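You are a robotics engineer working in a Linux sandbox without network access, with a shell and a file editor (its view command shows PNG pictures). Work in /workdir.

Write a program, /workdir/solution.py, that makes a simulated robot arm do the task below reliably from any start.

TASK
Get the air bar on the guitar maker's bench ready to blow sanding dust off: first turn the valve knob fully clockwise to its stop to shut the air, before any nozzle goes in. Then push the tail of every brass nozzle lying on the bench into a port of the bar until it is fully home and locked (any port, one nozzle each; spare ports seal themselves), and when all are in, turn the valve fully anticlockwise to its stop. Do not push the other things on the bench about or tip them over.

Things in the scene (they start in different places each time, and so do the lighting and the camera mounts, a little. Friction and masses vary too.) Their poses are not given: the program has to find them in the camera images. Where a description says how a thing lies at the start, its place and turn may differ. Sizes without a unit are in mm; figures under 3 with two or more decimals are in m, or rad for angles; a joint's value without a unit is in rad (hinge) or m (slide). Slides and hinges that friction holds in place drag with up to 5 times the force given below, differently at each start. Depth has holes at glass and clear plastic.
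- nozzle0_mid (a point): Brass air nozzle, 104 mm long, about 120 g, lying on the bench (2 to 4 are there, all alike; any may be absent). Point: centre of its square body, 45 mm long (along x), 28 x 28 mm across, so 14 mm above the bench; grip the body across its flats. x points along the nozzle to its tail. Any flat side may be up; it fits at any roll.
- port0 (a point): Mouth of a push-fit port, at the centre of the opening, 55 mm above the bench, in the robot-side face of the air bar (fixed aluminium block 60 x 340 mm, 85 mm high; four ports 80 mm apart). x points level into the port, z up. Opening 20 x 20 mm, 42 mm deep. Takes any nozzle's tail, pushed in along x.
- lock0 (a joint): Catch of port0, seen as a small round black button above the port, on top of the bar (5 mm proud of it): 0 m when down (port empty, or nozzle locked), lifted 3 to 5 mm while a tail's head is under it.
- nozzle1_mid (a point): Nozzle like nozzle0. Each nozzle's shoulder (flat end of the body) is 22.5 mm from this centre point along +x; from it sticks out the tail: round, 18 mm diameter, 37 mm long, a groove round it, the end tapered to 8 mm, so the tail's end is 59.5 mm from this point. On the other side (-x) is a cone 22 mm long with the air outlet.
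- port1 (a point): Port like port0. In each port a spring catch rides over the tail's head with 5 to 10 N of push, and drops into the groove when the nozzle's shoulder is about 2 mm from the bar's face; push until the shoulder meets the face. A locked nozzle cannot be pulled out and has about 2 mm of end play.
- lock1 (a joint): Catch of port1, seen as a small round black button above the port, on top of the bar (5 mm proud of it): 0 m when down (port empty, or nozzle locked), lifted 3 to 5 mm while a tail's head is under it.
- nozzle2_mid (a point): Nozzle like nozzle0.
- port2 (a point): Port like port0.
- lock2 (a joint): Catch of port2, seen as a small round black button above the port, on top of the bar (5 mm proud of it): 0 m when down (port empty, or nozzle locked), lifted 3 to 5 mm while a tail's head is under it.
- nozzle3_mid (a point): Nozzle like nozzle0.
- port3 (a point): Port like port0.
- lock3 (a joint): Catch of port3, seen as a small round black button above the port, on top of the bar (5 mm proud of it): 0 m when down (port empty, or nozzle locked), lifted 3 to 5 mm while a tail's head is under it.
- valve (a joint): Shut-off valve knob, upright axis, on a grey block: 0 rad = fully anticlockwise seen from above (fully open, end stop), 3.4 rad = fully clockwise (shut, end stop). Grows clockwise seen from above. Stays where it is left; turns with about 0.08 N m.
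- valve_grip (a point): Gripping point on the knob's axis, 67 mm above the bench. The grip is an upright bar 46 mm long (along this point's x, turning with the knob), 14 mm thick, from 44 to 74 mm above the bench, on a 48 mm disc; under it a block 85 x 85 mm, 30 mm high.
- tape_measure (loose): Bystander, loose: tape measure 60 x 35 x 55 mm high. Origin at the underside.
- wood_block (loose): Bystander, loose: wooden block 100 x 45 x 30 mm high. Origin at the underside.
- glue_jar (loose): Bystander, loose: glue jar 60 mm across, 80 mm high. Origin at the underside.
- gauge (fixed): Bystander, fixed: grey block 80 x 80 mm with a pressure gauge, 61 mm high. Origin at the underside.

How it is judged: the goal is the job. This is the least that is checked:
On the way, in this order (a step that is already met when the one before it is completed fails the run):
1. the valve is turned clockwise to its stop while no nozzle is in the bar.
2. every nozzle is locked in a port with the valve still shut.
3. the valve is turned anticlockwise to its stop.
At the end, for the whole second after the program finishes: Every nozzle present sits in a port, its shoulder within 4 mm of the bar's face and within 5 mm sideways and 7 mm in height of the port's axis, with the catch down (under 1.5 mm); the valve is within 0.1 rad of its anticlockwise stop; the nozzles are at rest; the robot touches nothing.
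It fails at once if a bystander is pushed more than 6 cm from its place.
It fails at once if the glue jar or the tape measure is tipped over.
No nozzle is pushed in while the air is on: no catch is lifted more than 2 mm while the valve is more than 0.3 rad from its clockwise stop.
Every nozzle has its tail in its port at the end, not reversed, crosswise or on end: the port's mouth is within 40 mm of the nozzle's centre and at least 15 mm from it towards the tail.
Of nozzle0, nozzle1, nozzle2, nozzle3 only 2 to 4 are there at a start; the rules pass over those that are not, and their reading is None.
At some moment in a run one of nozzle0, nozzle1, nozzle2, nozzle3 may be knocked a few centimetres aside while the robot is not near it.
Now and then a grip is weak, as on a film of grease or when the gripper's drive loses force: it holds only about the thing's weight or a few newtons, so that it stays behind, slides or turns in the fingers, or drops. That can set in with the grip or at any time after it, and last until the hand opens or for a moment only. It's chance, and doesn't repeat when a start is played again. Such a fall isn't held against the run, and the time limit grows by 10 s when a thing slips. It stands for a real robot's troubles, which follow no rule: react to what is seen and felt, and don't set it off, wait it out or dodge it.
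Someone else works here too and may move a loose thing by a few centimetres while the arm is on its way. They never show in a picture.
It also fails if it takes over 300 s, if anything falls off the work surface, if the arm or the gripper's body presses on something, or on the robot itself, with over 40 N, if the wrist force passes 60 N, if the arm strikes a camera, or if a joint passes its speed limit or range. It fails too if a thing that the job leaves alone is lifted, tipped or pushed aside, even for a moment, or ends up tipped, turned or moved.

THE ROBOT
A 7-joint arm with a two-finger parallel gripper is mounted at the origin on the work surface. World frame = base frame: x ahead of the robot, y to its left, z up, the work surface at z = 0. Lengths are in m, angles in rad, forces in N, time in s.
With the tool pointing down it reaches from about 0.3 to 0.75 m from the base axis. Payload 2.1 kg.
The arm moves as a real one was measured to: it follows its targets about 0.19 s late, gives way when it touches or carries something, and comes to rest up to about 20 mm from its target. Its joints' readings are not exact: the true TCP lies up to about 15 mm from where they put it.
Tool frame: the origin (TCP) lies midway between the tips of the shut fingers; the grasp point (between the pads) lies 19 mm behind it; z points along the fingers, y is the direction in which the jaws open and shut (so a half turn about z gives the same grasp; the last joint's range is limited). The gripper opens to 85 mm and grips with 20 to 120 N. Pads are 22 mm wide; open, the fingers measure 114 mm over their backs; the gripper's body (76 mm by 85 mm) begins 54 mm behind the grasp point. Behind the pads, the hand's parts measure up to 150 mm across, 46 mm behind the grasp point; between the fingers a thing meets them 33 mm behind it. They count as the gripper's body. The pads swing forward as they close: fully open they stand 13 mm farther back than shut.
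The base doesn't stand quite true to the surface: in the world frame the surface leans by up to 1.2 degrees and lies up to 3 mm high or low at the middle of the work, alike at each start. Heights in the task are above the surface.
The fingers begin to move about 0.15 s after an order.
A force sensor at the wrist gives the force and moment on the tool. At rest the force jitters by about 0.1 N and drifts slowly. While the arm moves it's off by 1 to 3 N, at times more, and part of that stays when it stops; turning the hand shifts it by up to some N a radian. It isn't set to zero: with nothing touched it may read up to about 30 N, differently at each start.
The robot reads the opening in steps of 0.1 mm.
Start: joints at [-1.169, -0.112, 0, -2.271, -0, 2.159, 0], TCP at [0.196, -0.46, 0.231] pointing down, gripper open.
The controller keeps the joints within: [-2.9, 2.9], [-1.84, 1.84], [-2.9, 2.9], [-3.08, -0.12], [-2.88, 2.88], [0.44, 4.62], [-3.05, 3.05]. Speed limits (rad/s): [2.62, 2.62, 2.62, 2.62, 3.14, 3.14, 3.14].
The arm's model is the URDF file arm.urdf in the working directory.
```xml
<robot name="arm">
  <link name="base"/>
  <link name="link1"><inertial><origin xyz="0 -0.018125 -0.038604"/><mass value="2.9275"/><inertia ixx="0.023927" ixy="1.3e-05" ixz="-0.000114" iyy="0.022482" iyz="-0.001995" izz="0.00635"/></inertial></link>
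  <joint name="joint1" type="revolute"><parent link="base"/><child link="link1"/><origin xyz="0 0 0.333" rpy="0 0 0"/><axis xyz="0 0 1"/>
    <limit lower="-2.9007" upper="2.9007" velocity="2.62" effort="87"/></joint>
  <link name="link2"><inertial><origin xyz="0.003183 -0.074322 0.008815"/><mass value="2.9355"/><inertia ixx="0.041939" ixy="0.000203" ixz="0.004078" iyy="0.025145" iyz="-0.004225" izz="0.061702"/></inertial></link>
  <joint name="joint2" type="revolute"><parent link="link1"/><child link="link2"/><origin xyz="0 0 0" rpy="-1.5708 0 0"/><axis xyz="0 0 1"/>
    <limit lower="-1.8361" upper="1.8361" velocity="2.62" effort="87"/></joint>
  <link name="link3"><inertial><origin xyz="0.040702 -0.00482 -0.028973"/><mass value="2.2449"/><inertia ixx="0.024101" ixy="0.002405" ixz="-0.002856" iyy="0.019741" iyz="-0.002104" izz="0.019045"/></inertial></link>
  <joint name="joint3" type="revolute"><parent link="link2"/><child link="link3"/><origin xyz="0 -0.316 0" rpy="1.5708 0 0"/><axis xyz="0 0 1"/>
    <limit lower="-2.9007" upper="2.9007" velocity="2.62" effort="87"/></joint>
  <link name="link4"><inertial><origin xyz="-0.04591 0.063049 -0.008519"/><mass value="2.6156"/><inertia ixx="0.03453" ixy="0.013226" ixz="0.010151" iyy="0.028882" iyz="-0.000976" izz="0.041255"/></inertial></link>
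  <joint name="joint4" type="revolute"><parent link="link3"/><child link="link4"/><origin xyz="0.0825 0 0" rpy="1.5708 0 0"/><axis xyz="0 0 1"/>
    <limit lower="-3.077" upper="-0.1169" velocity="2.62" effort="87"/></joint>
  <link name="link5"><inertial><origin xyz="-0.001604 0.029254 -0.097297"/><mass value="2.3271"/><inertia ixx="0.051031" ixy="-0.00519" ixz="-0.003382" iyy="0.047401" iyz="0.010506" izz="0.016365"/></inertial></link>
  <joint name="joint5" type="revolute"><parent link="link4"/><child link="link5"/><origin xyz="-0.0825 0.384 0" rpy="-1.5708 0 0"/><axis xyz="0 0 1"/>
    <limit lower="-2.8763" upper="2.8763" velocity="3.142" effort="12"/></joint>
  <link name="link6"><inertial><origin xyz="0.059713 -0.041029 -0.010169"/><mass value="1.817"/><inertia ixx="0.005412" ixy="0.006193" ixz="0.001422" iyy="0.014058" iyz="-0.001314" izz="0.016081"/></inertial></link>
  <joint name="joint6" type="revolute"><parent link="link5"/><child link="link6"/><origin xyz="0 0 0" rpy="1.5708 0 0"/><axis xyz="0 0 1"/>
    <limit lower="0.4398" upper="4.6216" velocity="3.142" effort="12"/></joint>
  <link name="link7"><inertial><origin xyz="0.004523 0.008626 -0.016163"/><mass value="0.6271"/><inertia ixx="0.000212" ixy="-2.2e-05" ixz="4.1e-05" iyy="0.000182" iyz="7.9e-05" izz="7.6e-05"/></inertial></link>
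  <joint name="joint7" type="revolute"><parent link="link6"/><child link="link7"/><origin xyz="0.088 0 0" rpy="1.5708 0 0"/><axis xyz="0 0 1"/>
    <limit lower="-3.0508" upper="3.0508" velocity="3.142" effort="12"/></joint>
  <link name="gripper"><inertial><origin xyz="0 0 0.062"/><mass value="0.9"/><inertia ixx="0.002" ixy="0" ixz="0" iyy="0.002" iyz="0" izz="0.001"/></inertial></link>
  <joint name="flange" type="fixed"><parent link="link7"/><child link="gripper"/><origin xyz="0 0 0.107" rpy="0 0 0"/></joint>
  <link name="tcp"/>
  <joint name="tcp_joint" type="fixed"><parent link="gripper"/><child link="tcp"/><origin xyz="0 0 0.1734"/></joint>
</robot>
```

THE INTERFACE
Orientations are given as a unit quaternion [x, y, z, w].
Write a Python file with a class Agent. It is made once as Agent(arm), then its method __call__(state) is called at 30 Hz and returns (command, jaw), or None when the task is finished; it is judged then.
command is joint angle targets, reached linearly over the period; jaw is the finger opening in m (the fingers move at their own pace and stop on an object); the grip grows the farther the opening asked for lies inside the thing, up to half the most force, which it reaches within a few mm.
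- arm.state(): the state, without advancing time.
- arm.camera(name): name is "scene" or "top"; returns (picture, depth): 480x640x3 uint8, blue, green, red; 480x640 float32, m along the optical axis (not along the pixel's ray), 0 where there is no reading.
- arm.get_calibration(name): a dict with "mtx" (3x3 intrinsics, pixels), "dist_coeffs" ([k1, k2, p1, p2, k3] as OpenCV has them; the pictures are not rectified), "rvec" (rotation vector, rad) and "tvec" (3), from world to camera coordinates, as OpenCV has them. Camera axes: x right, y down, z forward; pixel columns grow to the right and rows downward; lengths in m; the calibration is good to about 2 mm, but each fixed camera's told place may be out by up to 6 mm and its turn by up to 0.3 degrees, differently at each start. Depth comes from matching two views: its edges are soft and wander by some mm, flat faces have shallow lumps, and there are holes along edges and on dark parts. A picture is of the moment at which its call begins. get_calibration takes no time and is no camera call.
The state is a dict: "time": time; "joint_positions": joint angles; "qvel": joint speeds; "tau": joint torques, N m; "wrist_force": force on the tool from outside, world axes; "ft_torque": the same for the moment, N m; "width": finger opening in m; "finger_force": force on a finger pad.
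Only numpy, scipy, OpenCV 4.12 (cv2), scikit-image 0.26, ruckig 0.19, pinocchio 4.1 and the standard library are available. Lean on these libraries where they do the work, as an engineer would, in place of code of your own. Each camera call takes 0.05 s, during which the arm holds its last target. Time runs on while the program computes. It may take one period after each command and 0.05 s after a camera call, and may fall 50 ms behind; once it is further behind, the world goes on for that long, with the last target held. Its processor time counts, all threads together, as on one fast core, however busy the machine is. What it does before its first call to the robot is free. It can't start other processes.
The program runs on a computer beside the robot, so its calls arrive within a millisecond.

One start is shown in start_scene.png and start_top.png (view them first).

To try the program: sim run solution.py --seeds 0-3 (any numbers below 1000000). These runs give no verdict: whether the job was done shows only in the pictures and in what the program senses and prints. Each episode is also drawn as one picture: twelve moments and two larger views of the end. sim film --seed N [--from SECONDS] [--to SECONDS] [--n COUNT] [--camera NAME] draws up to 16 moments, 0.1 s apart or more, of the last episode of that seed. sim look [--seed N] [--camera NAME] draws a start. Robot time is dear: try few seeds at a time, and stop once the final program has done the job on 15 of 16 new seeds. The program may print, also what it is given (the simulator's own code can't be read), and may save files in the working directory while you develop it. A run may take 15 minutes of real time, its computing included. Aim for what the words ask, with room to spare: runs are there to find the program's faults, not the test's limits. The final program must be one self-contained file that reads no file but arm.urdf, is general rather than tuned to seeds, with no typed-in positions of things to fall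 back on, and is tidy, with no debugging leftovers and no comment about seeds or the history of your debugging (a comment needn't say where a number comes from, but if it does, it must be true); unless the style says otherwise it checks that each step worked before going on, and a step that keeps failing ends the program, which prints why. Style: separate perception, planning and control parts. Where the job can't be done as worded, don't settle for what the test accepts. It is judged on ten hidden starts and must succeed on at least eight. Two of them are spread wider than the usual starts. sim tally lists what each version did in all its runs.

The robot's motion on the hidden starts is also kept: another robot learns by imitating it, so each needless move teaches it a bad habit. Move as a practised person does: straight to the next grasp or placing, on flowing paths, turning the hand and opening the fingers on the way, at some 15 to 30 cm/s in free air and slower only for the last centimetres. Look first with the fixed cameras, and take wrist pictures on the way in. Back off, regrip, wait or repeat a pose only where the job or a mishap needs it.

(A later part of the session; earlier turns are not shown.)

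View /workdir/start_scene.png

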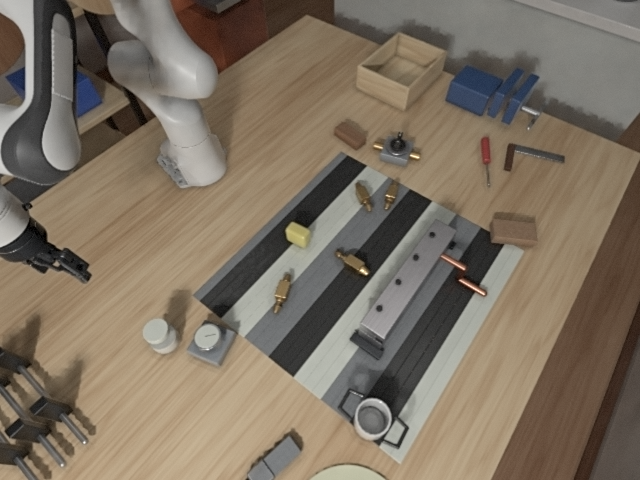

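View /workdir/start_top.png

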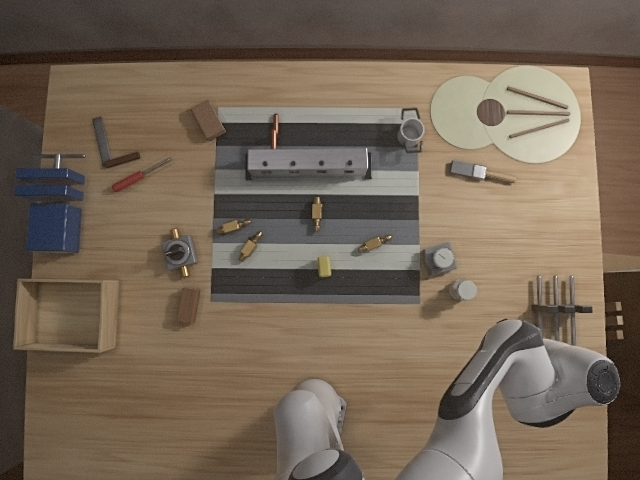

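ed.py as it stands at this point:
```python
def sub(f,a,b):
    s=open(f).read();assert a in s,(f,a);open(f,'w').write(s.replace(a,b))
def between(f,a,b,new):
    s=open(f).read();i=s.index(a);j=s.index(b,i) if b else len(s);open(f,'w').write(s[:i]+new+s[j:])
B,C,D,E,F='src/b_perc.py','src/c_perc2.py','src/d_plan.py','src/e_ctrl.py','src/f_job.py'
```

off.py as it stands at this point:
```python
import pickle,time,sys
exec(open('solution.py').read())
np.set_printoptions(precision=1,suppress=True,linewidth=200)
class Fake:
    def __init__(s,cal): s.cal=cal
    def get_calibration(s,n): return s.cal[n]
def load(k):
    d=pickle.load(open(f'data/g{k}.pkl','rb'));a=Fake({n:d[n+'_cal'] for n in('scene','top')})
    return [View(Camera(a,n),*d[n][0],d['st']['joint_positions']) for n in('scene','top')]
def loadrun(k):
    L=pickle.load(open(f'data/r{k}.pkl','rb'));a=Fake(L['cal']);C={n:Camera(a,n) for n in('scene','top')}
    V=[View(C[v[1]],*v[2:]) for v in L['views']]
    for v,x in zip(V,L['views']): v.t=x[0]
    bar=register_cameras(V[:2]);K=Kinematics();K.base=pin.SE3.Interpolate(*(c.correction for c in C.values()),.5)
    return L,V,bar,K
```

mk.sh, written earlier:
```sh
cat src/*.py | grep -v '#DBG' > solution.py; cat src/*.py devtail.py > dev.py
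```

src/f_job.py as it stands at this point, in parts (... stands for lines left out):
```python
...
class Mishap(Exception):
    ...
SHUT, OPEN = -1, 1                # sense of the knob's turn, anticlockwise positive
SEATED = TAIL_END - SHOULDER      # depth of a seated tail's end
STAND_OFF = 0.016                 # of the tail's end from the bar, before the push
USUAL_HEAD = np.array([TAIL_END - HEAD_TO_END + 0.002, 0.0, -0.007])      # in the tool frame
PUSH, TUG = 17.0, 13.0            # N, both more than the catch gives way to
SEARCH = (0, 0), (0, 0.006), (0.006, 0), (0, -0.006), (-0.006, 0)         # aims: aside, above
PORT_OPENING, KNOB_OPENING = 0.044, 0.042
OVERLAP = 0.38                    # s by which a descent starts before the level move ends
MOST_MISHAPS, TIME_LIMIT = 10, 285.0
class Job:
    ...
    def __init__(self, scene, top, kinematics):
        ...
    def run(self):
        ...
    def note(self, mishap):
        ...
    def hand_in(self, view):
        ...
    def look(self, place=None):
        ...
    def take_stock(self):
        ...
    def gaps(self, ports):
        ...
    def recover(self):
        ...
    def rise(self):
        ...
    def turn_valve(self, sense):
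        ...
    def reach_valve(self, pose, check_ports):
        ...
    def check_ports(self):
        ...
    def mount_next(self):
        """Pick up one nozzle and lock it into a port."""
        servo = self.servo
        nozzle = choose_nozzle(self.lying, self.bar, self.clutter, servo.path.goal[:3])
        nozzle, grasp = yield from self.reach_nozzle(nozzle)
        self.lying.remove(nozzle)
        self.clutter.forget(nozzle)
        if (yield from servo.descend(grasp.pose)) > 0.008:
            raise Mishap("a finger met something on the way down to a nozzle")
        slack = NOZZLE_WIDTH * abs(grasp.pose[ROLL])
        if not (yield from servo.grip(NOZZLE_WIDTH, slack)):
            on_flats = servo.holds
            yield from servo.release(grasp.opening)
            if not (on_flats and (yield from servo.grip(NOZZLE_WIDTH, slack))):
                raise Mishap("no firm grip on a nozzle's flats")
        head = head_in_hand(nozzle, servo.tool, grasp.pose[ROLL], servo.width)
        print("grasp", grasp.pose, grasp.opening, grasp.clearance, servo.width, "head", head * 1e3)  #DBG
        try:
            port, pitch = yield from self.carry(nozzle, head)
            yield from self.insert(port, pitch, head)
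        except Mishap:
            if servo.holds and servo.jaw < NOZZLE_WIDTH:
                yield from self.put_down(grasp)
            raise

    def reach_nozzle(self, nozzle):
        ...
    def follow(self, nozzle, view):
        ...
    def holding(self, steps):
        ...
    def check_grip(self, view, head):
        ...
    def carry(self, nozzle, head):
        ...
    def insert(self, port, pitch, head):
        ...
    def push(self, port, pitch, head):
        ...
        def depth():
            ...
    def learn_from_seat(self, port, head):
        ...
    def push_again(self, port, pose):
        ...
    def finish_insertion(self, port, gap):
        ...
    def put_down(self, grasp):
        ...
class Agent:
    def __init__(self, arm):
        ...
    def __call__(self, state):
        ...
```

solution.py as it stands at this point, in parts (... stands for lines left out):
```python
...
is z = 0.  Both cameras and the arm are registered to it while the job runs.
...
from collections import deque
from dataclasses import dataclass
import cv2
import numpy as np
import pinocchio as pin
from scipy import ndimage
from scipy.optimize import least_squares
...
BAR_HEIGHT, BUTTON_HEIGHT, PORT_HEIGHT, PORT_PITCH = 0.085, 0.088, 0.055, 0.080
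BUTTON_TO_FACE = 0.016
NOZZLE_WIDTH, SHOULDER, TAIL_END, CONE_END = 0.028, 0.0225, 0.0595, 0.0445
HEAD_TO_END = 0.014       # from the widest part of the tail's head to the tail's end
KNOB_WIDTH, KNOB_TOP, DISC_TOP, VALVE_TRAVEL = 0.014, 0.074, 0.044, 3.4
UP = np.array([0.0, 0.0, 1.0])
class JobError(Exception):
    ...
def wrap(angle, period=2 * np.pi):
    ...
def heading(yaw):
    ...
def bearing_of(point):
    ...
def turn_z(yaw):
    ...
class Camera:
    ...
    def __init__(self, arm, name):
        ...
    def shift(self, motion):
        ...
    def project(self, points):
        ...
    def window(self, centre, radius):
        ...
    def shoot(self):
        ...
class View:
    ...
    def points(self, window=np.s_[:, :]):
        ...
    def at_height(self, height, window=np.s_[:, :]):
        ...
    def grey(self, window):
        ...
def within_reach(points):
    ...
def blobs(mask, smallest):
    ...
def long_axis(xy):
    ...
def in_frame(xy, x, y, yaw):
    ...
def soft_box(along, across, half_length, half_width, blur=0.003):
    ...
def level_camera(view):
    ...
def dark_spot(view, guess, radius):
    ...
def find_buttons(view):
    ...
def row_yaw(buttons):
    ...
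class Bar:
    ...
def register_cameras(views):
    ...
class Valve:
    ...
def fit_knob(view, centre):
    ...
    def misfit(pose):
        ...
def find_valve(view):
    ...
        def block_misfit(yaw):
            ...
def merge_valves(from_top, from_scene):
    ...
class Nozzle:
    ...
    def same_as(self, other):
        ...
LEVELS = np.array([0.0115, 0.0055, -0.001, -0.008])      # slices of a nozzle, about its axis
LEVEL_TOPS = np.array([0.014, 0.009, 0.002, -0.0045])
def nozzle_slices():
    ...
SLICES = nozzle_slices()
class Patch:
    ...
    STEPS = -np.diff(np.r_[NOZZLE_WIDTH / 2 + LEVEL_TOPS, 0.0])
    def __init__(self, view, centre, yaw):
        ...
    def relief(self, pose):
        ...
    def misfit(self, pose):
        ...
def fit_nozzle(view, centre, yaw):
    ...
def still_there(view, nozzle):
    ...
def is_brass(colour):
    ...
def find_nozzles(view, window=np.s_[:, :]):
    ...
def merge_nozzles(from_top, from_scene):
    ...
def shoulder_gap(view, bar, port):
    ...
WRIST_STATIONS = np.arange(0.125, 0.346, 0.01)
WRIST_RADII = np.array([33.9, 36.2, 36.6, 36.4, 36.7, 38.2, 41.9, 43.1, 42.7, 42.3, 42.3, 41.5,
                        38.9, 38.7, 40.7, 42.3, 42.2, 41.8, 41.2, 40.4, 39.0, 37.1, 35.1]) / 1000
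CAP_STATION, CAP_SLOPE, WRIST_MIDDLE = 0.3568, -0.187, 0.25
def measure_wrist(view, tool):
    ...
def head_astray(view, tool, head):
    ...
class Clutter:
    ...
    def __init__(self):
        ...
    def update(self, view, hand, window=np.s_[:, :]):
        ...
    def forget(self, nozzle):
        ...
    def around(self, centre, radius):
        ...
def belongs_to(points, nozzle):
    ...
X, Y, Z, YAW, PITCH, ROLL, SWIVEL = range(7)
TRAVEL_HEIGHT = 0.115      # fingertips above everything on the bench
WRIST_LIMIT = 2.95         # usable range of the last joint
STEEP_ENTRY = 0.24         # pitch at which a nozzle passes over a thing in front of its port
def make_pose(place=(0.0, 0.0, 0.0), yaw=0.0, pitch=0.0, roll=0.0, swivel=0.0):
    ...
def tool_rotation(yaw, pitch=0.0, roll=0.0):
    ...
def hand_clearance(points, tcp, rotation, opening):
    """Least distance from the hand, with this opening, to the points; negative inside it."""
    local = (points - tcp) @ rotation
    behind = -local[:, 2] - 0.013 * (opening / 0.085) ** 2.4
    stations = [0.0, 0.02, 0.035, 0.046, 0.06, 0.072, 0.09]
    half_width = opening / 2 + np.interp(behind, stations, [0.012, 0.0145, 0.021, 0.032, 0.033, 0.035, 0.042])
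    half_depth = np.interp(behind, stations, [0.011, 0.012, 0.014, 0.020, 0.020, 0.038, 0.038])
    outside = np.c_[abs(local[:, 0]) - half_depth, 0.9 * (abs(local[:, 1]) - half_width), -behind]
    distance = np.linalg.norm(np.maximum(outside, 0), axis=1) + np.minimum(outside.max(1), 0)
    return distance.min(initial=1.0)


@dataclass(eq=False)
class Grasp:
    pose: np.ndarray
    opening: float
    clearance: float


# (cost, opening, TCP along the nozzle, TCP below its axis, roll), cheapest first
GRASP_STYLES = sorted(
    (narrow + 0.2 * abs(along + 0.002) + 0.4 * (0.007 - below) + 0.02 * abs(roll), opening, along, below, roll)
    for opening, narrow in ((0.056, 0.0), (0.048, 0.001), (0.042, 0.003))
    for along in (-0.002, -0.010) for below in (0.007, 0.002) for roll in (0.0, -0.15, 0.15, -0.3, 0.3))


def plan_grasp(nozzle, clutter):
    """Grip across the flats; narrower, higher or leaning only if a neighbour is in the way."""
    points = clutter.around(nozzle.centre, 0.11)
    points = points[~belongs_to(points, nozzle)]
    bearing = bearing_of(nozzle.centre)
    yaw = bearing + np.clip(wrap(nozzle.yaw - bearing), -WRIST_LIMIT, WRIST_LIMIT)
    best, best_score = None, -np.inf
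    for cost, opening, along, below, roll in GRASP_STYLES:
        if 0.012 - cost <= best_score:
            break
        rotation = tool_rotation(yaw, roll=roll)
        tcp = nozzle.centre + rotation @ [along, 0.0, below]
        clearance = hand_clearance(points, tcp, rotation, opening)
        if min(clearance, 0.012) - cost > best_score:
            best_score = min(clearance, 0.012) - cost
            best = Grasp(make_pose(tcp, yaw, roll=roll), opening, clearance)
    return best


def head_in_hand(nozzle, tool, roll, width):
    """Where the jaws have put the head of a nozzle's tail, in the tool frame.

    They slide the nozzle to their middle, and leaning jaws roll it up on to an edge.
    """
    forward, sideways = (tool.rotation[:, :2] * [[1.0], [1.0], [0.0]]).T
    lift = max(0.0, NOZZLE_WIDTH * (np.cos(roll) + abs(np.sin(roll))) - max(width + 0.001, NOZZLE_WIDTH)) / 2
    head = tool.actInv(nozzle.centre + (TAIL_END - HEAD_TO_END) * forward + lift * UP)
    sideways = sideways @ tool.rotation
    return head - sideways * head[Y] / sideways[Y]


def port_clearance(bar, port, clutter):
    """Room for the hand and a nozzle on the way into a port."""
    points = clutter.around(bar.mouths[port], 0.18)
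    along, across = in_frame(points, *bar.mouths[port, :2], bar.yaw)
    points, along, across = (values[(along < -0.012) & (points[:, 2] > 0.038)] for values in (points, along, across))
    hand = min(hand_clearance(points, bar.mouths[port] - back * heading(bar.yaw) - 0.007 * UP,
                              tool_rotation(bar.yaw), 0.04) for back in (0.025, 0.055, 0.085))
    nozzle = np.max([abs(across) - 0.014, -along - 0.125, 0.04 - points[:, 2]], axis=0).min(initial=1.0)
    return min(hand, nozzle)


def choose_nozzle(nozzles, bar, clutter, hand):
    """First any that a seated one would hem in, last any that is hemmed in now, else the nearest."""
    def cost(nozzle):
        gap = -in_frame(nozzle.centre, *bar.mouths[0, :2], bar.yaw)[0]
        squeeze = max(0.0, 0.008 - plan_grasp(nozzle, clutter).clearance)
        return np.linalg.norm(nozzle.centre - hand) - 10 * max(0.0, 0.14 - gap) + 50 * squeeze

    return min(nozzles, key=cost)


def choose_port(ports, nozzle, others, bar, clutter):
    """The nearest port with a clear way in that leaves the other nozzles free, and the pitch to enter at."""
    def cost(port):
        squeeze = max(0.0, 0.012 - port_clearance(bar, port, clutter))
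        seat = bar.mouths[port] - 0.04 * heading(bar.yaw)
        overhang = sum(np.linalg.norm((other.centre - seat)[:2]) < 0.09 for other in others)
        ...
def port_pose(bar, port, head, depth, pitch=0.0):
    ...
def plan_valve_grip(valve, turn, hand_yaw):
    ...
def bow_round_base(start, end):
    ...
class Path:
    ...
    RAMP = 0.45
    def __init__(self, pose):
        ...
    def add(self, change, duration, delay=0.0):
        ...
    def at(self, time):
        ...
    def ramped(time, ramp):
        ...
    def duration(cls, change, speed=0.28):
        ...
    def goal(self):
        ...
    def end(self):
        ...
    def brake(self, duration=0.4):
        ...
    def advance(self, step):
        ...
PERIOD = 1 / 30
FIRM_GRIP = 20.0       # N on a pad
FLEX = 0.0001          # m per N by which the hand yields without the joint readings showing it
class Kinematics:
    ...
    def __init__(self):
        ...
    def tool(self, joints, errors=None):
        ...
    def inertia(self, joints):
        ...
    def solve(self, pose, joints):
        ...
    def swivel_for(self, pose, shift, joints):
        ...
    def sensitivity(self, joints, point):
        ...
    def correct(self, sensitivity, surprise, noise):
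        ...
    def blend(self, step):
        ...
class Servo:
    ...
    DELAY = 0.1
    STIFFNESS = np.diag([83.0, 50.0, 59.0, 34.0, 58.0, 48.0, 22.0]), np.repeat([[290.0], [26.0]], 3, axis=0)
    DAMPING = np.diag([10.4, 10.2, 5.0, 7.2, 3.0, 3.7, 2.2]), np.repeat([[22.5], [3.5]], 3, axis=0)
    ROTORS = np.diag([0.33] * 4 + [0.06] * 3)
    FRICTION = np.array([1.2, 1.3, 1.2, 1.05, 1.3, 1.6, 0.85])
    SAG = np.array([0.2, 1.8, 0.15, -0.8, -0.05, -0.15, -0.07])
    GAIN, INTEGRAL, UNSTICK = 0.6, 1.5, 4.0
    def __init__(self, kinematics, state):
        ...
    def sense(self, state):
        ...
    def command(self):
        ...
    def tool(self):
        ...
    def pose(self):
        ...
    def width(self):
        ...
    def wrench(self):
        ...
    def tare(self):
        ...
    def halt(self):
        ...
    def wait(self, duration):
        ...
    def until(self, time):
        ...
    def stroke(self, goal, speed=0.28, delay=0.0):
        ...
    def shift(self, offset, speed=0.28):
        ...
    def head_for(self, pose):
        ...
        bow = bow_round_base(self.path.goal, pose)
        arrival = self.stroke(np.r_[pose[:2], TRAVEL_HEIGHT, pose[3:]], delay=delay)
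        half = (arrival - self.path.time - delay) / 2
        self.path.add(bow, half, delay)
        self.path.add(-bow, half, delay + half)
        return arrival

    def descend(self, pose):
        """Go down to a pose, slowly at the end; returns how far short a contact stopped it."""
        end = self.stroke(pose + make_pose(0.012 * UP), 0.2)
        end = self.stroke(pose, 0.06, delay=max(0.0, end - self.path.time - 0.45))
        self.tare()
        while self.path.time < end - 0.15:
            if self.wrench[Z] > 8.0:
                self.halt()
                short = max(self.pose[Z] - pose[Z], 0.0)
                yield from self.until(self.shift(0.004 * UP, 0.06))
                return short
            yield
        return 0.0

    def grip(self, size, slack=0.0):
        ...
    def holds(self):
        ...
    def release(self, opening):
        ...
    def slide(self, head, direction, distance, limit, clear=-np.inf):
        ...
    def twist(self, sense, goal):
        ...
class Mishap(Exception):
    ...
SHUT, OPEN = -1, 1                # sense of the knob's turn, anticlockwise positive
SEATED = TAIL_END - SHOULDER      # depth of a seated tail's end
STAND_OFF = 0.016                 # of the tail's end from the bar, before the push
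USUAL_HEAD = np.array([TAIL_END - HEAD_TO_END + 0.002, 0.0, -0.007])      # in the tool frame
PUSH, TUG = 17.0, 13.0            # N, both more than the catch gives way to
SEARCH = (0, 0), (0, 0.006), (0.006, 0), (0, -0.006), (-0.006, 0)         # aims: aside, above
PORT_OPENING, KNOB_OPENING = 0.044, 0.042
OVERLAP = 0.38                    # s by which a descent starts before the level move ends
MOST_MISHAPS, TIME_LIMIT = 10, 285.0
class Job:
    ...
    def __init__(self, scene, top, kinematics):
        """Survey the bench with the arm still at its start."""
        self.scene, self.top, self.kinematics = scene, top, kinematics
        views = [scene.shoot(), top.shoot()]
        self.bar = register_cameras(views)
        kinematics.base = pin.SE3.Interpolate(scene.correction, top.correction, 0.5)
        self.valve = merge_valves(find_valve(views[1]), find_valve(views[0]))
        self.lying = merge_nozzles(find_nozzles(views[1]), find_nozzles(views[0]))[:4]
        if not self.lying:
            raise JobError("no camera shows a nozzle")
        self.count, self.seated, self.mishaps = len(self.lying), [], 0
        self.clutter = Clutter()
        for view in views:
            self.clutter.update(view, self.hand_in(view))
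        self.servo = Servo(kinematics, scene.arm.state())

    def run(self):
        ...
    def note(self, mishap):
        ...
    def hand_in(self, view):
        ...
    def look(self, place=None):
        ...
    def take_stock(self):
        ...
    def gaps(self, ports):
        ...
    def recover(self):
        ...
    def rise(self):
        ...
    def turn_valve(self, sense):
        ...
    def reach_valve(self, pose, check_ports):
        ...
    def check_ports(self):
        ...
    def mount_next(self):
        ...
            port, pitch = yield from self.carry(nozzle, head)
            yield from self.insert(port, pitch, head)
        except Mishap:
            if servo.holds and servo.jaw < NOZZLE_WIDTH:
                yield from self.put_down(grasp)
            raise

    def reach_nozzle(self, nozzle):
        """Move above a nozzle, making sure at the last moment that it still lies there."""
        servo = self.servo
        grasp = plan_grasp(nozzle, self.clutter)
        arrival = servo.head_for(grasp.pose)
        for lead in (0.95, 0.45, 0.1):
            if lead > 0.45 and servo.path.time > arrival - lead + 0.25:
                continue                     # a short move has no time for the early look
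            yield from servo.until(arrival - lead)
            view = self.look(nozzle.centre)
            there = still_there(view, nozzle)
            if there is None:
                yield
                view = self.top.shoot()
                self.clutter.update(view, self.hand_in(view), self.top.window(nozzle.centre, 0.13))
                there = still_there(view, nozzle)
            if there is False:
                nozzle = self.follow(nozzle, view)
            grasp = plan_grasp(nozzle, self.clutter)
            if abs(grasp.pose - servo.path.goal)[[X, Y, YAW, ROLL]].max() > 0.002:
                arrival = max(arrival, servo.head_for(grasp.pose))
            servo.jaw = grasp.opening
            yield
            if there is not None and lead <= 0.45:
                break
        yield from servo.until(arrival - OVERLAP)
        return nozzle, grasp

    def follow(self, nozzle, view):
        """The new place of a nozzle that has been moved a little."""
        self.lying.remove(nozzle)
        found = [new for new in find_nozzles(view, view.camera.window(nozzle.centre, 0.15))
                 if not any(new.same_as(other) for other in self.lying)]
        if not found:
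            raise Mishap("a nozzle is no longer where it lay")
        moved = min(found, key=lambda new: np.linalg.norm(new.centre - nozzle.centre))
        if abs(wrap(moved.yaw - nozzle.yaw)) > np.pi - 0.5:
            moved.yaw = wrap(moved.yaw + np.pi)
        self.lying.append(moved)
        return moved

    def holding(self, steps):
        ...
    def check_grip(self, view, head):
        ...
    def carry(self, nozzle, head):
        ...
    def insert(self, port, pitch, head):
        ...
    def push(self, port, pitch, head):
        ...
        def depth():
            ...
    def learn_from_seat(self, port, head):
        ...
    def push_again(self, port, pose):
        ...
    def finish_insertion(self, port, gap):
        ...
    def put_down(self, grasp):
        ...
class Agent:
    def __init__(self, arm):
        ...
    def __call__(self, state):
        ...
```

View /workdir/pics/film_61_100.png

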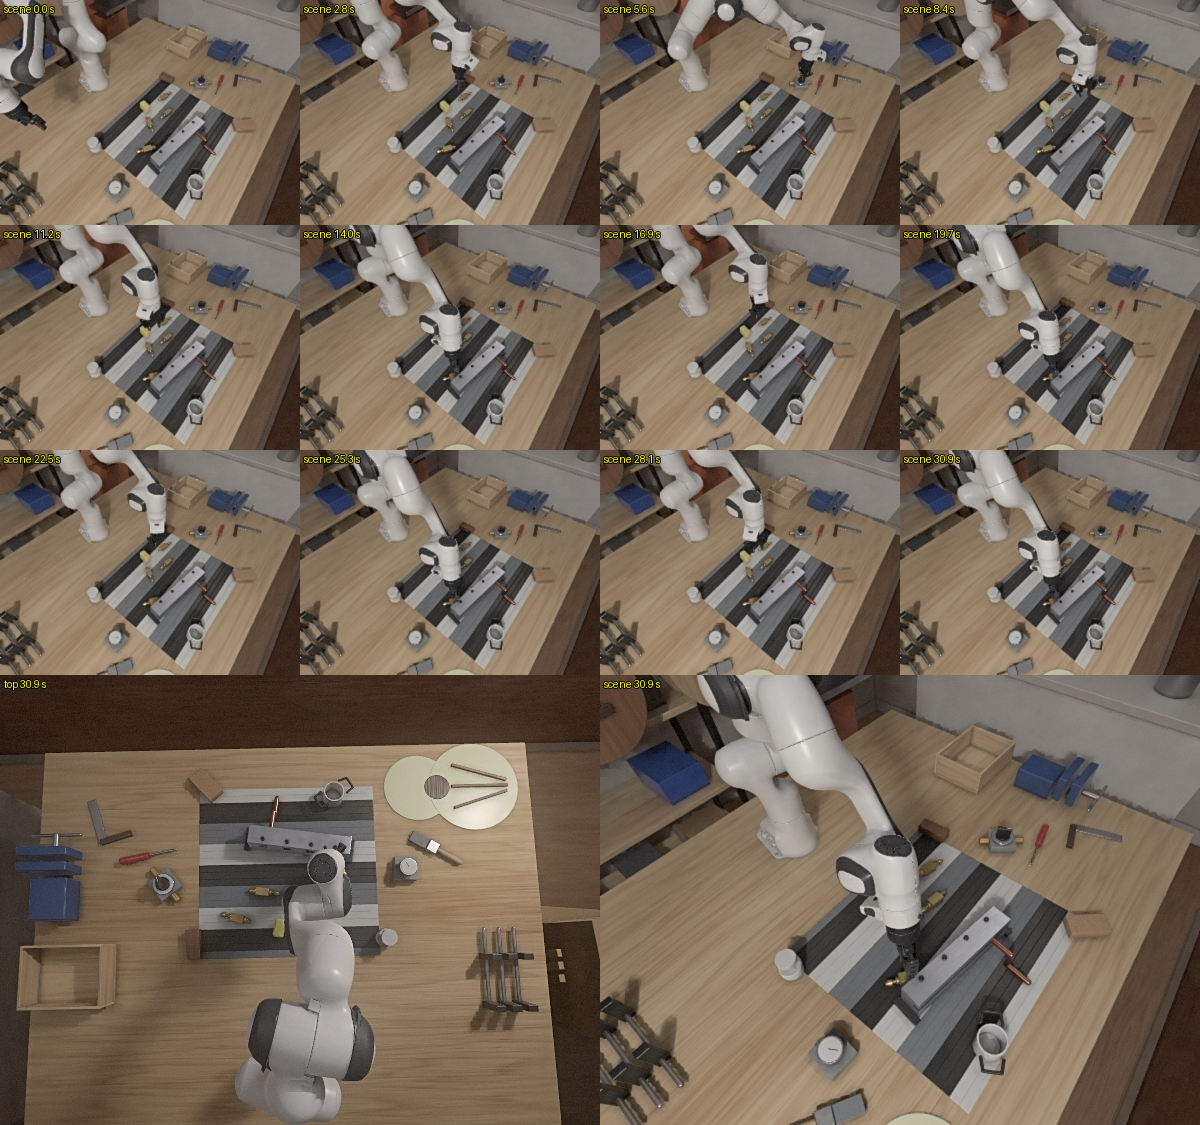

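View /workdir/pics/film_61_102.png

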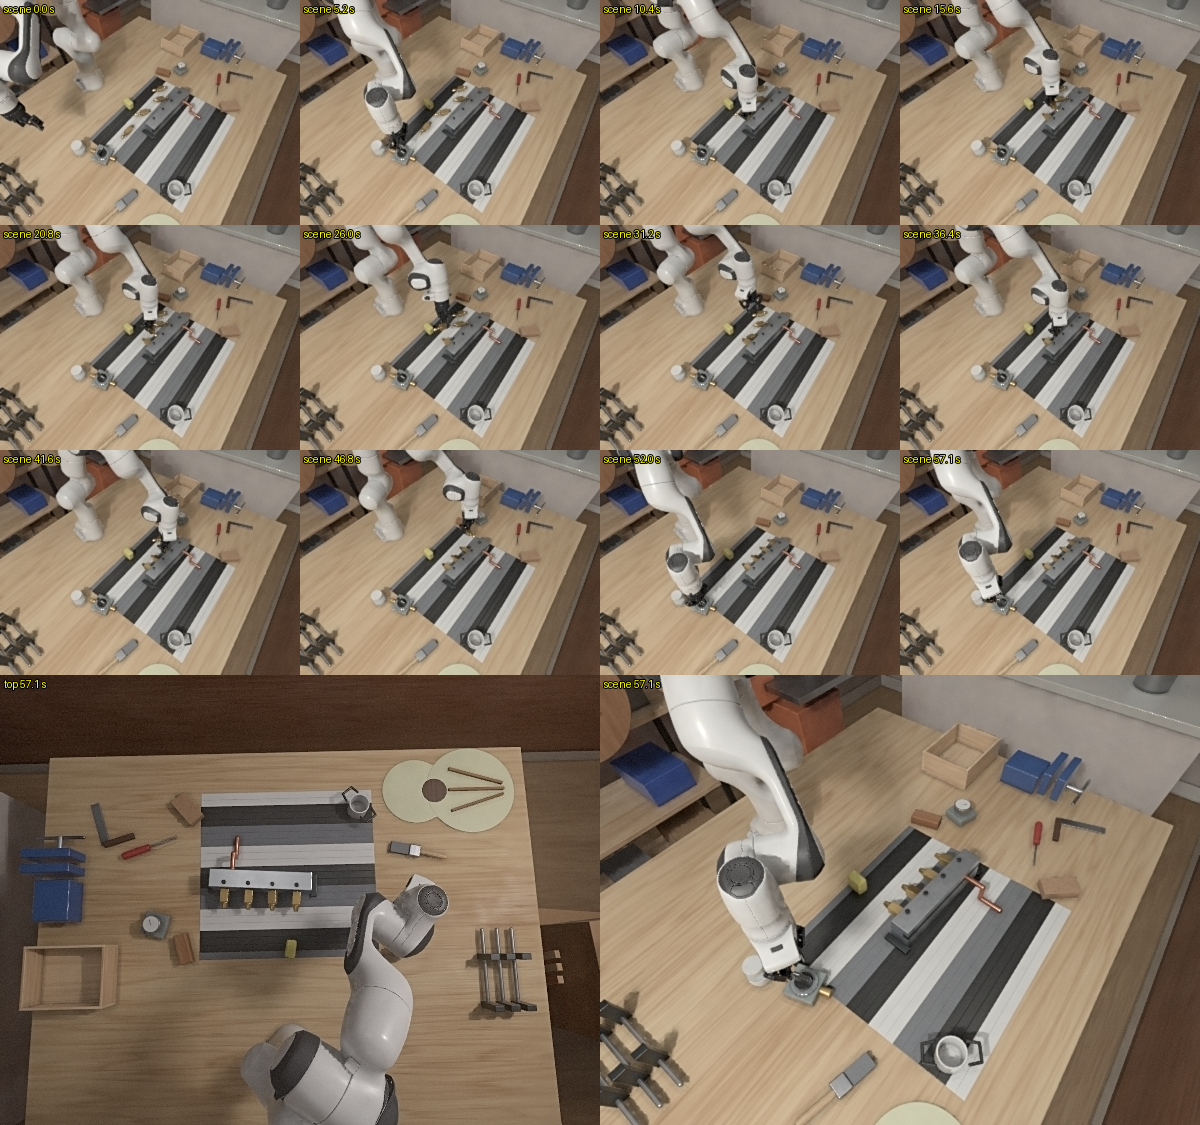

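```bash
cd /workdir; sed -i 's/^        self.lying.remove(nozzle)\n        self.clutter/X/' src/f_job.py; python3 - <<'X'
from ed import *
sub(F,"        self.clutter.forget(nozzle)\n","        print(\"plan\", nozzle, grasp)  #DBG\n        self.clutter.forget(nozzle)\n")
X
sh mk.sh; rm -f data/r1[5-8].pkl; for k in 15 16 17 18; do touch data/r$k.pkl; done
(cat dev.py; echo "TIME_LIMIT=15.5") > dev2.py; sim run dev2.py --seeds 100 | grep -v " wrist "; (cat dev.py; echo "TIME_LIMIT=37.5") > dev2.py; sim run dev2.py --seeds 102 | grep -v " wrist "
```

```text
  peaks (forces smoothed over 0.04 s; joint_speed as a share of its limit): {'wrist_N': 62.24, 'joint_speed': 0.73}; upsets: ['nozzle3 knocked at 8.7 s']
  printed:
    6.77 valve [0.548 0.42  0.052 1.953 0.    0.    0.   ] 0 True 1.511 -1.6 0.01322
    8.87 still 0.9402 0.01867
    8.87 Mishap: a nozzle is no longer where it lay.
    10.14 gap top 1 -0.04694
    10.14 gap top 2 -0.04654
    10.14 gap top 3 -0.04553
    12.98 still 0.4893 0.003673
    13.50 still 0.4759 0.004136
    13.58 plan Nozzle(centre=([ 0.604, -0.156,  0.014]), yaw=(-2.1964342547883167), misfit=(0.004546339187641588)) Grasp(pose=([ 0.607, -0.156,  0.007, -2.196,  0.   ,  0.3  ,  0.   ]), opening=0.048, clearance=(-0.010806964189980556))
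seed 100 drawn, picture: /workdir/pics/film_62_100.png
1 run
seed 102: ran (38.88 s, 0.27 s of it while the program computed)
  peaks (forces smoothed over 0.04 s; joint_speed as a share of its limit): {'wrist_N': 23.88, 'joint_speed': 0.8}; upsets: ['nozzle0 was moved 26 mm at 1.5 s', 'nozzle2 knocked at 29.3 s']
  printed:
    4.31 valve [ 0.427 -0.327  0.052 -1.366  0.     0.     0.   ] 0 True 1.734 -1.76 0.01288
    5.11 still 0.9934 0.01772
    5.11 followed Nozzle(centre=([ 0.44 , -0.142,  0.014]), yaw=(-1.5750210608439947), misfit=(0.0035419253678434736)) Nozzle(centre=([ 0.416, -0.134,  0.014]), yaw=(-1.5901340723607973), misfit=(0.003005916332477773))
    5.62 still 0.9966 0.003451
    5.71 plan Nozzle(centre=([ 0.416, -0.134,  0.014]), yaw=(-1.5901340723607973), misfit=(0.003005916332477773)) Grasp(pose=([ 0.416, -0.132,  0.007, -1.59 ,  0.   ,  0.   ,  0.   ]), opening=0.056, clearance=(0.0820867402911668))
    7.04 grasp [ 0.416 -0.132  0.007 -1.59   0.     0.     0.   ] 0.056 0.08209 0.02679 head [47.807  0.    -5.695]
    10.22 pushed 0 0 True 0.03305 [-17.986   1.613   9.569] [20.857  0.031 -2.454]
    11.32 still 0.7008 0.003498
    11.81 still 0.873 0.003979
    11.89 plan Nozzle(centre=([0.433, 0.008, 0.014]), yaw=(-2.171057495828515), misfit=(0.0039749914578656375)) Grasp(pose=([ 0.441,  0.015,  0.007, -2.171,  0.   ,  0.3  ,  0.   ]), opening=0.048, clearance=(0.007020339709901573))
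    13.12 grasp [ 0.441  0.015  0.007 -2.171  0.     0.3    0.   ] 0.048 0.00702 0.03215 head [55.223  0.    -2.13 ]
    16.11 pushed 1 0 True -0.003171 [-18.56    3.852   1.688] [-15.294   0.667 -12.647]
    17.96 pushed 1 0 True -0.00362 [-17.175   2.615   2.144] [-15.889  -0.301  -6.515]
    19.71 pushed 1 0 True -0.002821 [-18.354   4.807   2.997] [-14.959   7.28  -11.798]
    21.46 pushed 1 0 True -0.003908 [-16.845   3.054   1.815] [-16.208  -0.163 -18.836]
    23.38 pushed 1 0 True -0.00428 [-18.437   3.703   2.336] [-16.416  -6.045 -13.435]
    26.91 Mishap: a nozzle would not go into port 1.
    28.11 gap top 3 -0.04581
    28.11 gap scene 2 -0.0468
    31.14 still 0.6245 0.004018
    31.62 still 0.6531 0.004151
    31.71 plan Nozzle(centre=([0.466, 0.033, 0.014]), yaw=(-1.9058983634994329), misfit=(0.004301346322236008)) Grasp(pose=([ 0.468,  0.035,  0.007, -1.906,  0.   ,  0.3  ,  0.   ]), opening=0.042, clearance=(0.012372128418110686))
    32.91 grasp [ 0.468  0.035  0.007 -1.906  0.     0.3    0.   ] 0.042 0.01237 0.03067 head [47.329  0.    -6.746]
    36.26 pushed 1 0 True 0.0312 [-17.18    0.94    7.908] [18.923 -1.001 -2.363]
    37.23 still 0.5694 0.004341
    37.31 plan Nozzle(centre=([0.454, 0.15 , 0.014]), yaw=(0.8799594045802595), misfit=(0.003542821495731338)) Grasp(pose=([ 0.454,  0.148,  0.007,  0.88 ,  0.   , -0.15 ,  0.   ]), opening=0.056, clearance=(0.017684451841833232))
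    37.51 Giving up: the time is up.
    log 19 [  6.04    8.202   4.937  -3.394  29.39  -10.569  18.709   1.048   0.251   3.123]
seed 102 drawn, picture: /workdir/pics/film_63_102.png
1 run
```

```bash
cd /workdir; python3 - <<'X'
from ed import *
between(D,"# (cost, opening","def head_in_hand",'''# (cost, opening, TCP along the nozzle, TCP below its axis, roll), cheapest first
GRASP_STYLES = sorted(
    (narrow + 0.3 * abs(along + 0.002) + 0.4 * (0.007 - below) + 0.025 * abs(roll), opening, along, below, roll)
    for opening, narrow in ((0.056, 0.0), (0.048, 0.001), (0.042, 0.003))
    for along in (-0.002, -0.008) for below in (0.007, 0.002) for roll in (0.0, -0.15, 0.15))
AMPLE_ROOM = 0.010


def neighbours(nozzle, clutter, radius=0.11):
    points = clutter.around(nozzle.centre, radius)
    return points[~belongs_to(points, nozzle)]


def plan_grasp(nozzle, clutter):
    """Grip across the flats; narrower, higher or leaning only if a neighbour is in the way."""
    points = neighbours(nozzle, clutter)
    bearing = bearing_of(nozzle.centre)
    yaw = bearing + np.clip(wrap(nozzle.yaw - bearing), -WRIST_LIMIT, WRIST_LIMIT)
    best, best_score = None, -np.inf
    for cost, opening, along, below, roll in GRASP_STYLES:
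        if AMPLE_ROOM - cost <= best_score:
            break
        rotation = tool_rotation(yaw, roll=roll)
        tcp = nozzle.centre + rotation @ [along, 0.0, below]
        clearance = hand_clearance(points, tcp, rotation, opening)
        if min(clearance, AMPLE_ROOM) - cost > best_score:
            best_score = min(clearance, AMPLE_ROOM) - cost
            best = Grasp(make_pose(tcp, yaw, roll=roll), opening, clearance)
    return best


def plan_pinch(nozzle, clutter):
    """Grip the top of the body by its two ends, which needs no room beside the nozzle."""
    points = neighbours(nozzle, clutter)
    bearing = bearing_of(nozzle.centre)
    yaw = bearing + wrap(nozzle.yaw + np.pi / 2 - bearing, np.pi)
    pinches = []
    for pitch in (0.0, -0.2, 0.2, -0.35, 0.35):
        for aside in (0.0, -0.005, 0.005):
            rotation = tool_rotation(yaw, pitch)
            tcp = nozzle.centre + 0.006 * UP + aside * rotation[:, 0]
            pinches.append(Grasp(make_pose(tcp, yaw, pitch), 0.06, hand_clearance(points, tcp, rotation, 0.06)))
    return max(pinches, key=lambda pinch: min(pinch.clearance, AMPLE_ROOM))


def open_place(nozzle, bar, clutter):
    """A place near a nozzle, on the robot's side of the bar, with room all round."""
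    points = neighbours(nozzle, clutter, 0.28)

    def merit(place):
        room = np.linalg.norm(points[:, :2] - place[:2], axis=1).min(initial=0.085)
        usable = 0.33 < np.linalg.norm(place) < 0.7 and in_frame(place, *bar.mouths[0, :2], bar.yaw)[0] < -0.08
        return usable + 10 * room - np.linalg.norm(place - nozzle.centre)

    return max((nozzle.centre + distance * heading(yaw) for distance in (0.05, 0.08, 0.12, 0.18)
                for yaw in np.arange(16) * np.pi / 8), key=merit)


''')
sub(E,'''def descend(self, pose):
        """Go down to a pose, slowly at the end; returns how far short a contact stopped it."""
        end = self.stroke(pose + make_pose(0.012 * UP), 0.2)''','''def descend(self, pose, tight=False):
        """Go down to a pose, slowly where it is tight; returns how far short a contact stopped it."""
        end = self.stroke(pose + make_pose(0.012 * UP), 0.09 if tight else 0.2)''')
sub(F,"self.mishaps = len(self.lying), [], 0\n","self.mishaps = len(self.lying), [], 0\n        self.least_room = 0.003              # that a grasp across the flats must have\n")
between(F,"        self.clutter.forget(nozzle)\n","        slack =",'''        self.clutter.forget(nozzle)
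        if grasp.lengthwise:
            return (yield from self.lift_clear(nozzle, grasp))
        if (yield from servo.descend(grasp.pose, tight=grasp.clearance < 0.007)) > 0.008:
            self.least_room = min(self.least_room + 0.004, AMPLE_ROOM)
            raise Mishap("a finger met something on the way down to a nozzle")
''')
sub(D,"    clearance: float\n","    clearance: float\n    lengthwise: bool = False\n")
sub(D,"            pinches.append(Grasp(make_pose(tcp, yaw, pitch), 0.06, hand_clearance(points, tcp, rotation, 0.06)))\n","            clearance = hand_clearance(points, tcp, rotation, 0.06)\n            pinches.append(Grasp(make_pose(tcp, yaw, pitch), 0.06, clearance, lengthwise=True))\n")
sub(F,"    def reach_nozzle(",'''    def lift_clear(self, nozzle, pinch):
        """Move a hemmed-in nozzle to where it can be gripped across its flats."""
        servo = self.servo
        if (yield from servo.descend(pinch.pose, tight=pinch.clearance < 0.007)) > 0.008:
            raise Mishap("a finger met something on the way down to a hemmed-in nozzle")
        if not (yield from servo.grip(2 * SHOULDER)):
            yield from servo.release(pinch.opening)
            raise Mishap("no firm grip on the ends of a hemmed-in nozzle")
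        place = open_place(nozzle, self.bar, self.clutter)
        print("pinched", servo.width, place)  #DBG
        pose = pinch.pose + make_pose(place - nozzle.centre + 0.001 * UP)
        yield from self.holding(servo.until(servo.head_for(pose) - OVERLAP))
        yield from servo.descend(pose)
        yield from servo.release(pinch.opening)
        self.lying.append(Nozzle(place, nozzle.yaw))

    def grasp_for(self, nozzle):
        grasp = plan_grasp(nozzle, self.clutter)
        if grasp.clearance >= self.least_room:
            return grasp
        return max(grasp, plan_pinch(nozzle, self.clutter), key=lambda option: option.clearance)

    def reach_nozzle(''')
s=open(F).read();i=s.index("    def reach_nozzle(");s=s[:i]+s[i:].replace("grasp = plan_grasp(nozzle, self.clutter)","grasp = self.grasp_for(nozzle)");open(F,'w').write(s)
sub(F,"[[X, Y, YAW, ROLL]]","[[X, Y, YAW, PITCH, ROLL]]")
between(F,"        found = [new for new in find_nozzles(view,","        moved = min(",'''
        def newcomers(view):
            window = view.camera.window(nozzle.centre, 0.16)
            self.clutter.update(view, self.hand_in(view), window)
            return [new for new in find_nozzles(view, window) if not any(new.same_as(old) for old in self.lying)]

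        found = newcomers(view) or (view.camera is self.scene and newcomers(self.top.shoot()))
        if not found:
            raise Mishap("a nozzle is no longer where it lay")
''')
X
sh mk.sh; cat > t9.py <<'E'
from off import *
for k in range(36):
    vs=load(k);bar=register_cameras(vs);c=Clutter();[c.update(v,np.array([.2,-.46,.23])) for v in vs]
    for n in merge_nozzles(find_nozzles(vs[1]),find_nozzles(vs[0])):
        g=plan_grasp(n,c)
        if g.clearance<.009 or g.pose[ROLL]: print(k,'clear %.1f open %.0f roll %.2f z %.0f'%(g.clearance*1e3,g.opening*1e3,g.pose[ROLL],g.pose[2]*1e3),'pinch %.1f'%(plan_pinch(n,c).clearance*1e3),(open_place(n,bar,c)-n.centre)*1e3)
E
python3 t9.py; sim run dev.py --seeds 100 | grep -v " wrist \| still "
```

```text
1 clear 9.8 open 42 roll -0.15 z 7 pinch 25.0 [-35.4  35.4   0. ]
6 clear 10.7 open 48 roll -0.15 z 7 pinch 38.0 [-19.1  46.2   0. ]
8 clear 9.1 open 56 roll 0.15 z 7 pinch 41.6 [50.  0.  0.]
11 clear 9.0 open 48 roll 0.15 z 7 pinch 25.4 [-35.4 -35.4   0. ]
14 clear 9.9 open 48 roll 0.15 z 7 pinch 39.3 [46.2 19.1  0. ]
23 clear 12.8 open 56 roll -0.15 z 7 pinch 33.5 [-19.1  46.2   0. ]
27 clear 11.2 open 56 roll 0.15 z 7 pinch 14.9 [-35.4  35.4   0. ]
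28 clear 11.7 open 56 roll 0.15 z 7 pinch 37.3 [50.  0.  0.]
34 clear 8.2 open 48 roll 0.00 z 7 pinch 31.4 [  0. -80.   0.]
35 clear 12.5 open 56 roll 0.15 z 7 pinch 35.9 [-35.4  35.4   0. ]
seed 100: ran (45.6 s, 0.3 s of it while the program computed)
  peaks (forces smoothed over 0.04 s; joint_speed as a share of its limit): {'wrist_N': 23.13, 'joint_speed': 0.77}; upsets: ['nozzle3 knocked at 8.7 s']
  printed:
    6.79 valve [0.548 0.42  0.052 2.026 0.    0.    0.   ] 0 True 1.584 -1.631 0.01288
    8.89 followed Nozzle(centre=([ 0.57 , -0.168,  0.014]), yaw=(-2.2128080618089836), misfit=(0.003699468030628937)) Nozzle(centre=([ 0.603, -0.157,  0.014]), yaw=(-2.2335466997373086), misfit=(0.004254572662131698))
    9.81 plan Nozzle(centre=([ 0.603, -0.157,  0.014]), yaw=(-2.2335466997373086), misfit=(0.004254572662131698)) Grasp(pose=([ 0.599, -0.154,  0.018, -0.663, -0.35 ,  0.   ,  0.   ]), opening=0.06, clearance=(0.005280265628944906), lengthwise=True)
    11.51 pinched 0.04218 [ 0.529 -0.187  0.014]
    14.68 plan Nozzle(centre=([ 0.529, -0.187,  0.014]), yaw=(-2.2335466997373086), misfit=0.0) Grasp(pose=([ 0.53 , -0.186,  0.007, -2.234,  0.   ,  0.   ,  0.   ]), opening=0.056, clearance=(0.021770652644377567), lengthwise=False)
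    16.01 grasp [ 0.53  -0.186  0.007 -2.234  0.     0.     0.   ] 0.056 0.02177 0.02668 head [48.725  0.    -5.57 ]
    19.56 pushed 0 0 True 0.0383 [-16.874   3.032   7.72 ] [26.012  0.295 -1.706]
    21.11 plan Nozzle(centre=([ 0.479, -0.042,  0.014]), yaw=(-0.4848414152243228), misfit=(0.0038259611823261534)) Grasp(pose=([ 0.477, -0.042,  0.007, -0.485,  0.   ,  0.   ,  0.   ]), opening=0.056, clearance=(0.030961544916355433), lengthwise=False)
    22.44 grasp [ 0.477 -0.042  0.007 -0.485  0.     0.     0.   ] 0.056 0.03096 0.02668 head [46.591  0.    -4.65 ]
    25.23 pushed 1 0 True 0.03749 [-18.376   3.801   7.567] [25.36   0.512 -1.418]
    26.61 plan Nozzle(centre=([0.517, 0.085, 0.014]), yaw=(-1.6978835558442675), misfit=(0.0031343140151496797)) Grasp(pose=([ 0.518,  0.087,  0.007, -1.698,  0.   ,  0.   ,  0.   ]), opening=0.056, clearance=(0.05789665150693432), lengthwise=False)
    27.94 grasp [ 0.518  0.087  0.007 -1.698  0.     0.     0.   ] 0.056 0.0579 0.02679 head [48.633  0.    -5.423]
    31.16 pushed 3 0 True 0.03474 [-19.653   1.725   9.018] [22.707 -0.181 -1.97 ]
    32.56 plan Nozzle(centre=([0.429, 0.173, 0.014]), yaw=(1.299591829000346), misfit=(0.003898965650804041)) Grasp(pose=([0.428, 0.171, 0.007, 1.3  , 0.   , 0.   , 0.   ]), opening=0.056, clearance=(1.0), lengthwise=False)
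    33.89 grasp [0.428 0.171 0.007 1.3   0.    0.    0.   ] 0.056 1 0.02679 head [46.275  0.    -5.734]
    37.14 pushed 2 0 True 0.03813 [-16.811   4.538   6.871] [25.856  0.965 -2.03 ]
    39.16 gap top 0 0.002388
    39.16 gap top 1 -0.002197
    39.16 gap top 3 -0.002869
    39.16 gap top 2 -0.001403
    43.14 valve [0.548 0.42  0.052 0.395 0.    0.    0.591] 0.2912 True 3.4 3.443 0.01288
    44.24 Done: all nozzles are locked in and the air is on.
    log 20 [  0.897   8.146   9.592  -1.886  28.819 -10.81   -2.014   0.991  -3.689   1.037]
seed 100 drawn, picture: /workdir/pics/film_64_100.png
1 run
```

```bash
cd /workdir; python3 - <<'X'
from ed import *
sub(F,"servo.grip(2 * SHOULDER)","servo.grip(2 * SHOULDER - 0.002)")
sub(F,'''across its flats."""
        servo = self.servo
''','''across its flats."""
        servo = self.servo
        self.note("a nozzle is hemmed in and has to be moved first")
''')
X
sh mk.sh; (cat dev.py; cat <<'E'
_g=Job.grasp_for
Job.grasp_for=lambda s,n: plan_pinch(n,s.clutter) if n.misfit and s.mishaps<3 else _g(s,n)
E
) > dev2.py; sim run dev2.py --seeds 102 | grep -v " wrist \| still \| plan "; sim run solution.py --seeds 102
```

```text
seed 102: ran (50.72 s, 0.2 s of it while the program computed)
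  peaks (forces smoothed over 0.04 s; joint_speed as a share of its limit): {'wrist_N': 22.14, 'joint_speed': 0.72}; upsets: ['nozzle0 was moved 26 mm at 1.5 s', 'nozzle2 knocked at 30.2 s']
  printed:
    4.31 valve [ 0.427 -0.327  0.052 -1.366  0.     0.     0.   ] 0 True 1.734 -1.76 0.01288
    5.94 followed Nozzle(centre=([ 0.44 , -0.142,  0.014]), yaw=(-1.5750210608439947), misfit=(0.0035419253678434736)) Nozzle(centre=([ 0.416, -0.133,  0.014]), yaw=(-1.5846238855139205), misfit=(0.0026536511290776725))
    6.54 Mishap: a nozzle is hemmed in and has to be moved first.
    7.74 pinched 0.04229 [ 0.366 -0.133  0.014]
    10.47 Mishap: a nozzle is hemmed in and has to be moved first.
    11.68 pinched 0.04229 [ 0.433 -0.042  0.014]
    15.94 grasp [ 0.435 -0.041  0.007 -2.171  0.     0.     0.   ] 0.048 0.01014 0.02679 head [48.63   0.    -6.308]
    19.52 pushed 0 0 True 0.03481 [-18.412   1.14   10.142] [22.655 -0.575 -2.202]
    20.76 Mishap: a nozzle is hemmed in and has to be moved first.
    21.96 pinched 0.04229 [0.434 0.104 0.014]
    26.29 grasp [0.433 0.103 0.007 0.884 0.    0.    0.   ] 0.056 0.01709 0.02679 head [46.002  0.    -5.69 ]
    29.21 pushed 2 0 True 0.03526 [-18.15   -0.118  10.904] [23.074 -0.717 -0.983]
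    32.24 grasp [ 0.409  0.226  0.007 -2.201  0.     0.     0.   ] 0.056 0.04316 0.02679 head [48.308  0.    -6.032]
    35.79 pushed 3 0 True 0.03664 [-17.826  -0.828  11.597] [24.418 -0.596 -0.988]
    39.02 grasp [ 0.366 -0.131  0.007 -1.585  0.     0.     0.   ] 0.056 1 0.02679 head [47.143  0.    -5.801]
    42.24 pushed 1 0 True 0.03239 [-17.46    0.238   9.839] [20.134 -0.435 -2.457]
    44.33 gap top 0 -0.002786
    44.33 gap top 2 0.0004401
    44.33 gap top 3 0.0009959
    44.33 gap top 1 -0.00251
    48.24 valve [ 0.427 -0.327  0.052 -3.126  0.     0.     0.   ] 0 True 3.4 3.418 0.01288
    49.34 Done: all nozzles are locked in and the air is on.
    log 21 [  4.963   2.834   8.271  -3.808  36.421 -19.659  -2.796   1.255  -0.514   0.167]
seed 102 drawn, picture: /workdir/pics/film_65_102.png
1 run
seed 102: ran (43.33 s, 0.17 s of it while the program computed)
  peaks (forces smoothed over 0.04 s; joint_speed as a share of its limit): {'wrist_N': 23.0, 'joint_speed': 0.73}; upsets: ['nozzle0 was moved 26 mm at 1.5 s', 'nozzle2 knocked at 17.3 s']
  printed:
    Mishap: a nozzle is hemmed in and has to be moved first.
    Done: all nozzles are locked in and the air is on.
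seed 102 drawn, picture: /workdir/pics/film_66_102.png
1 run
```

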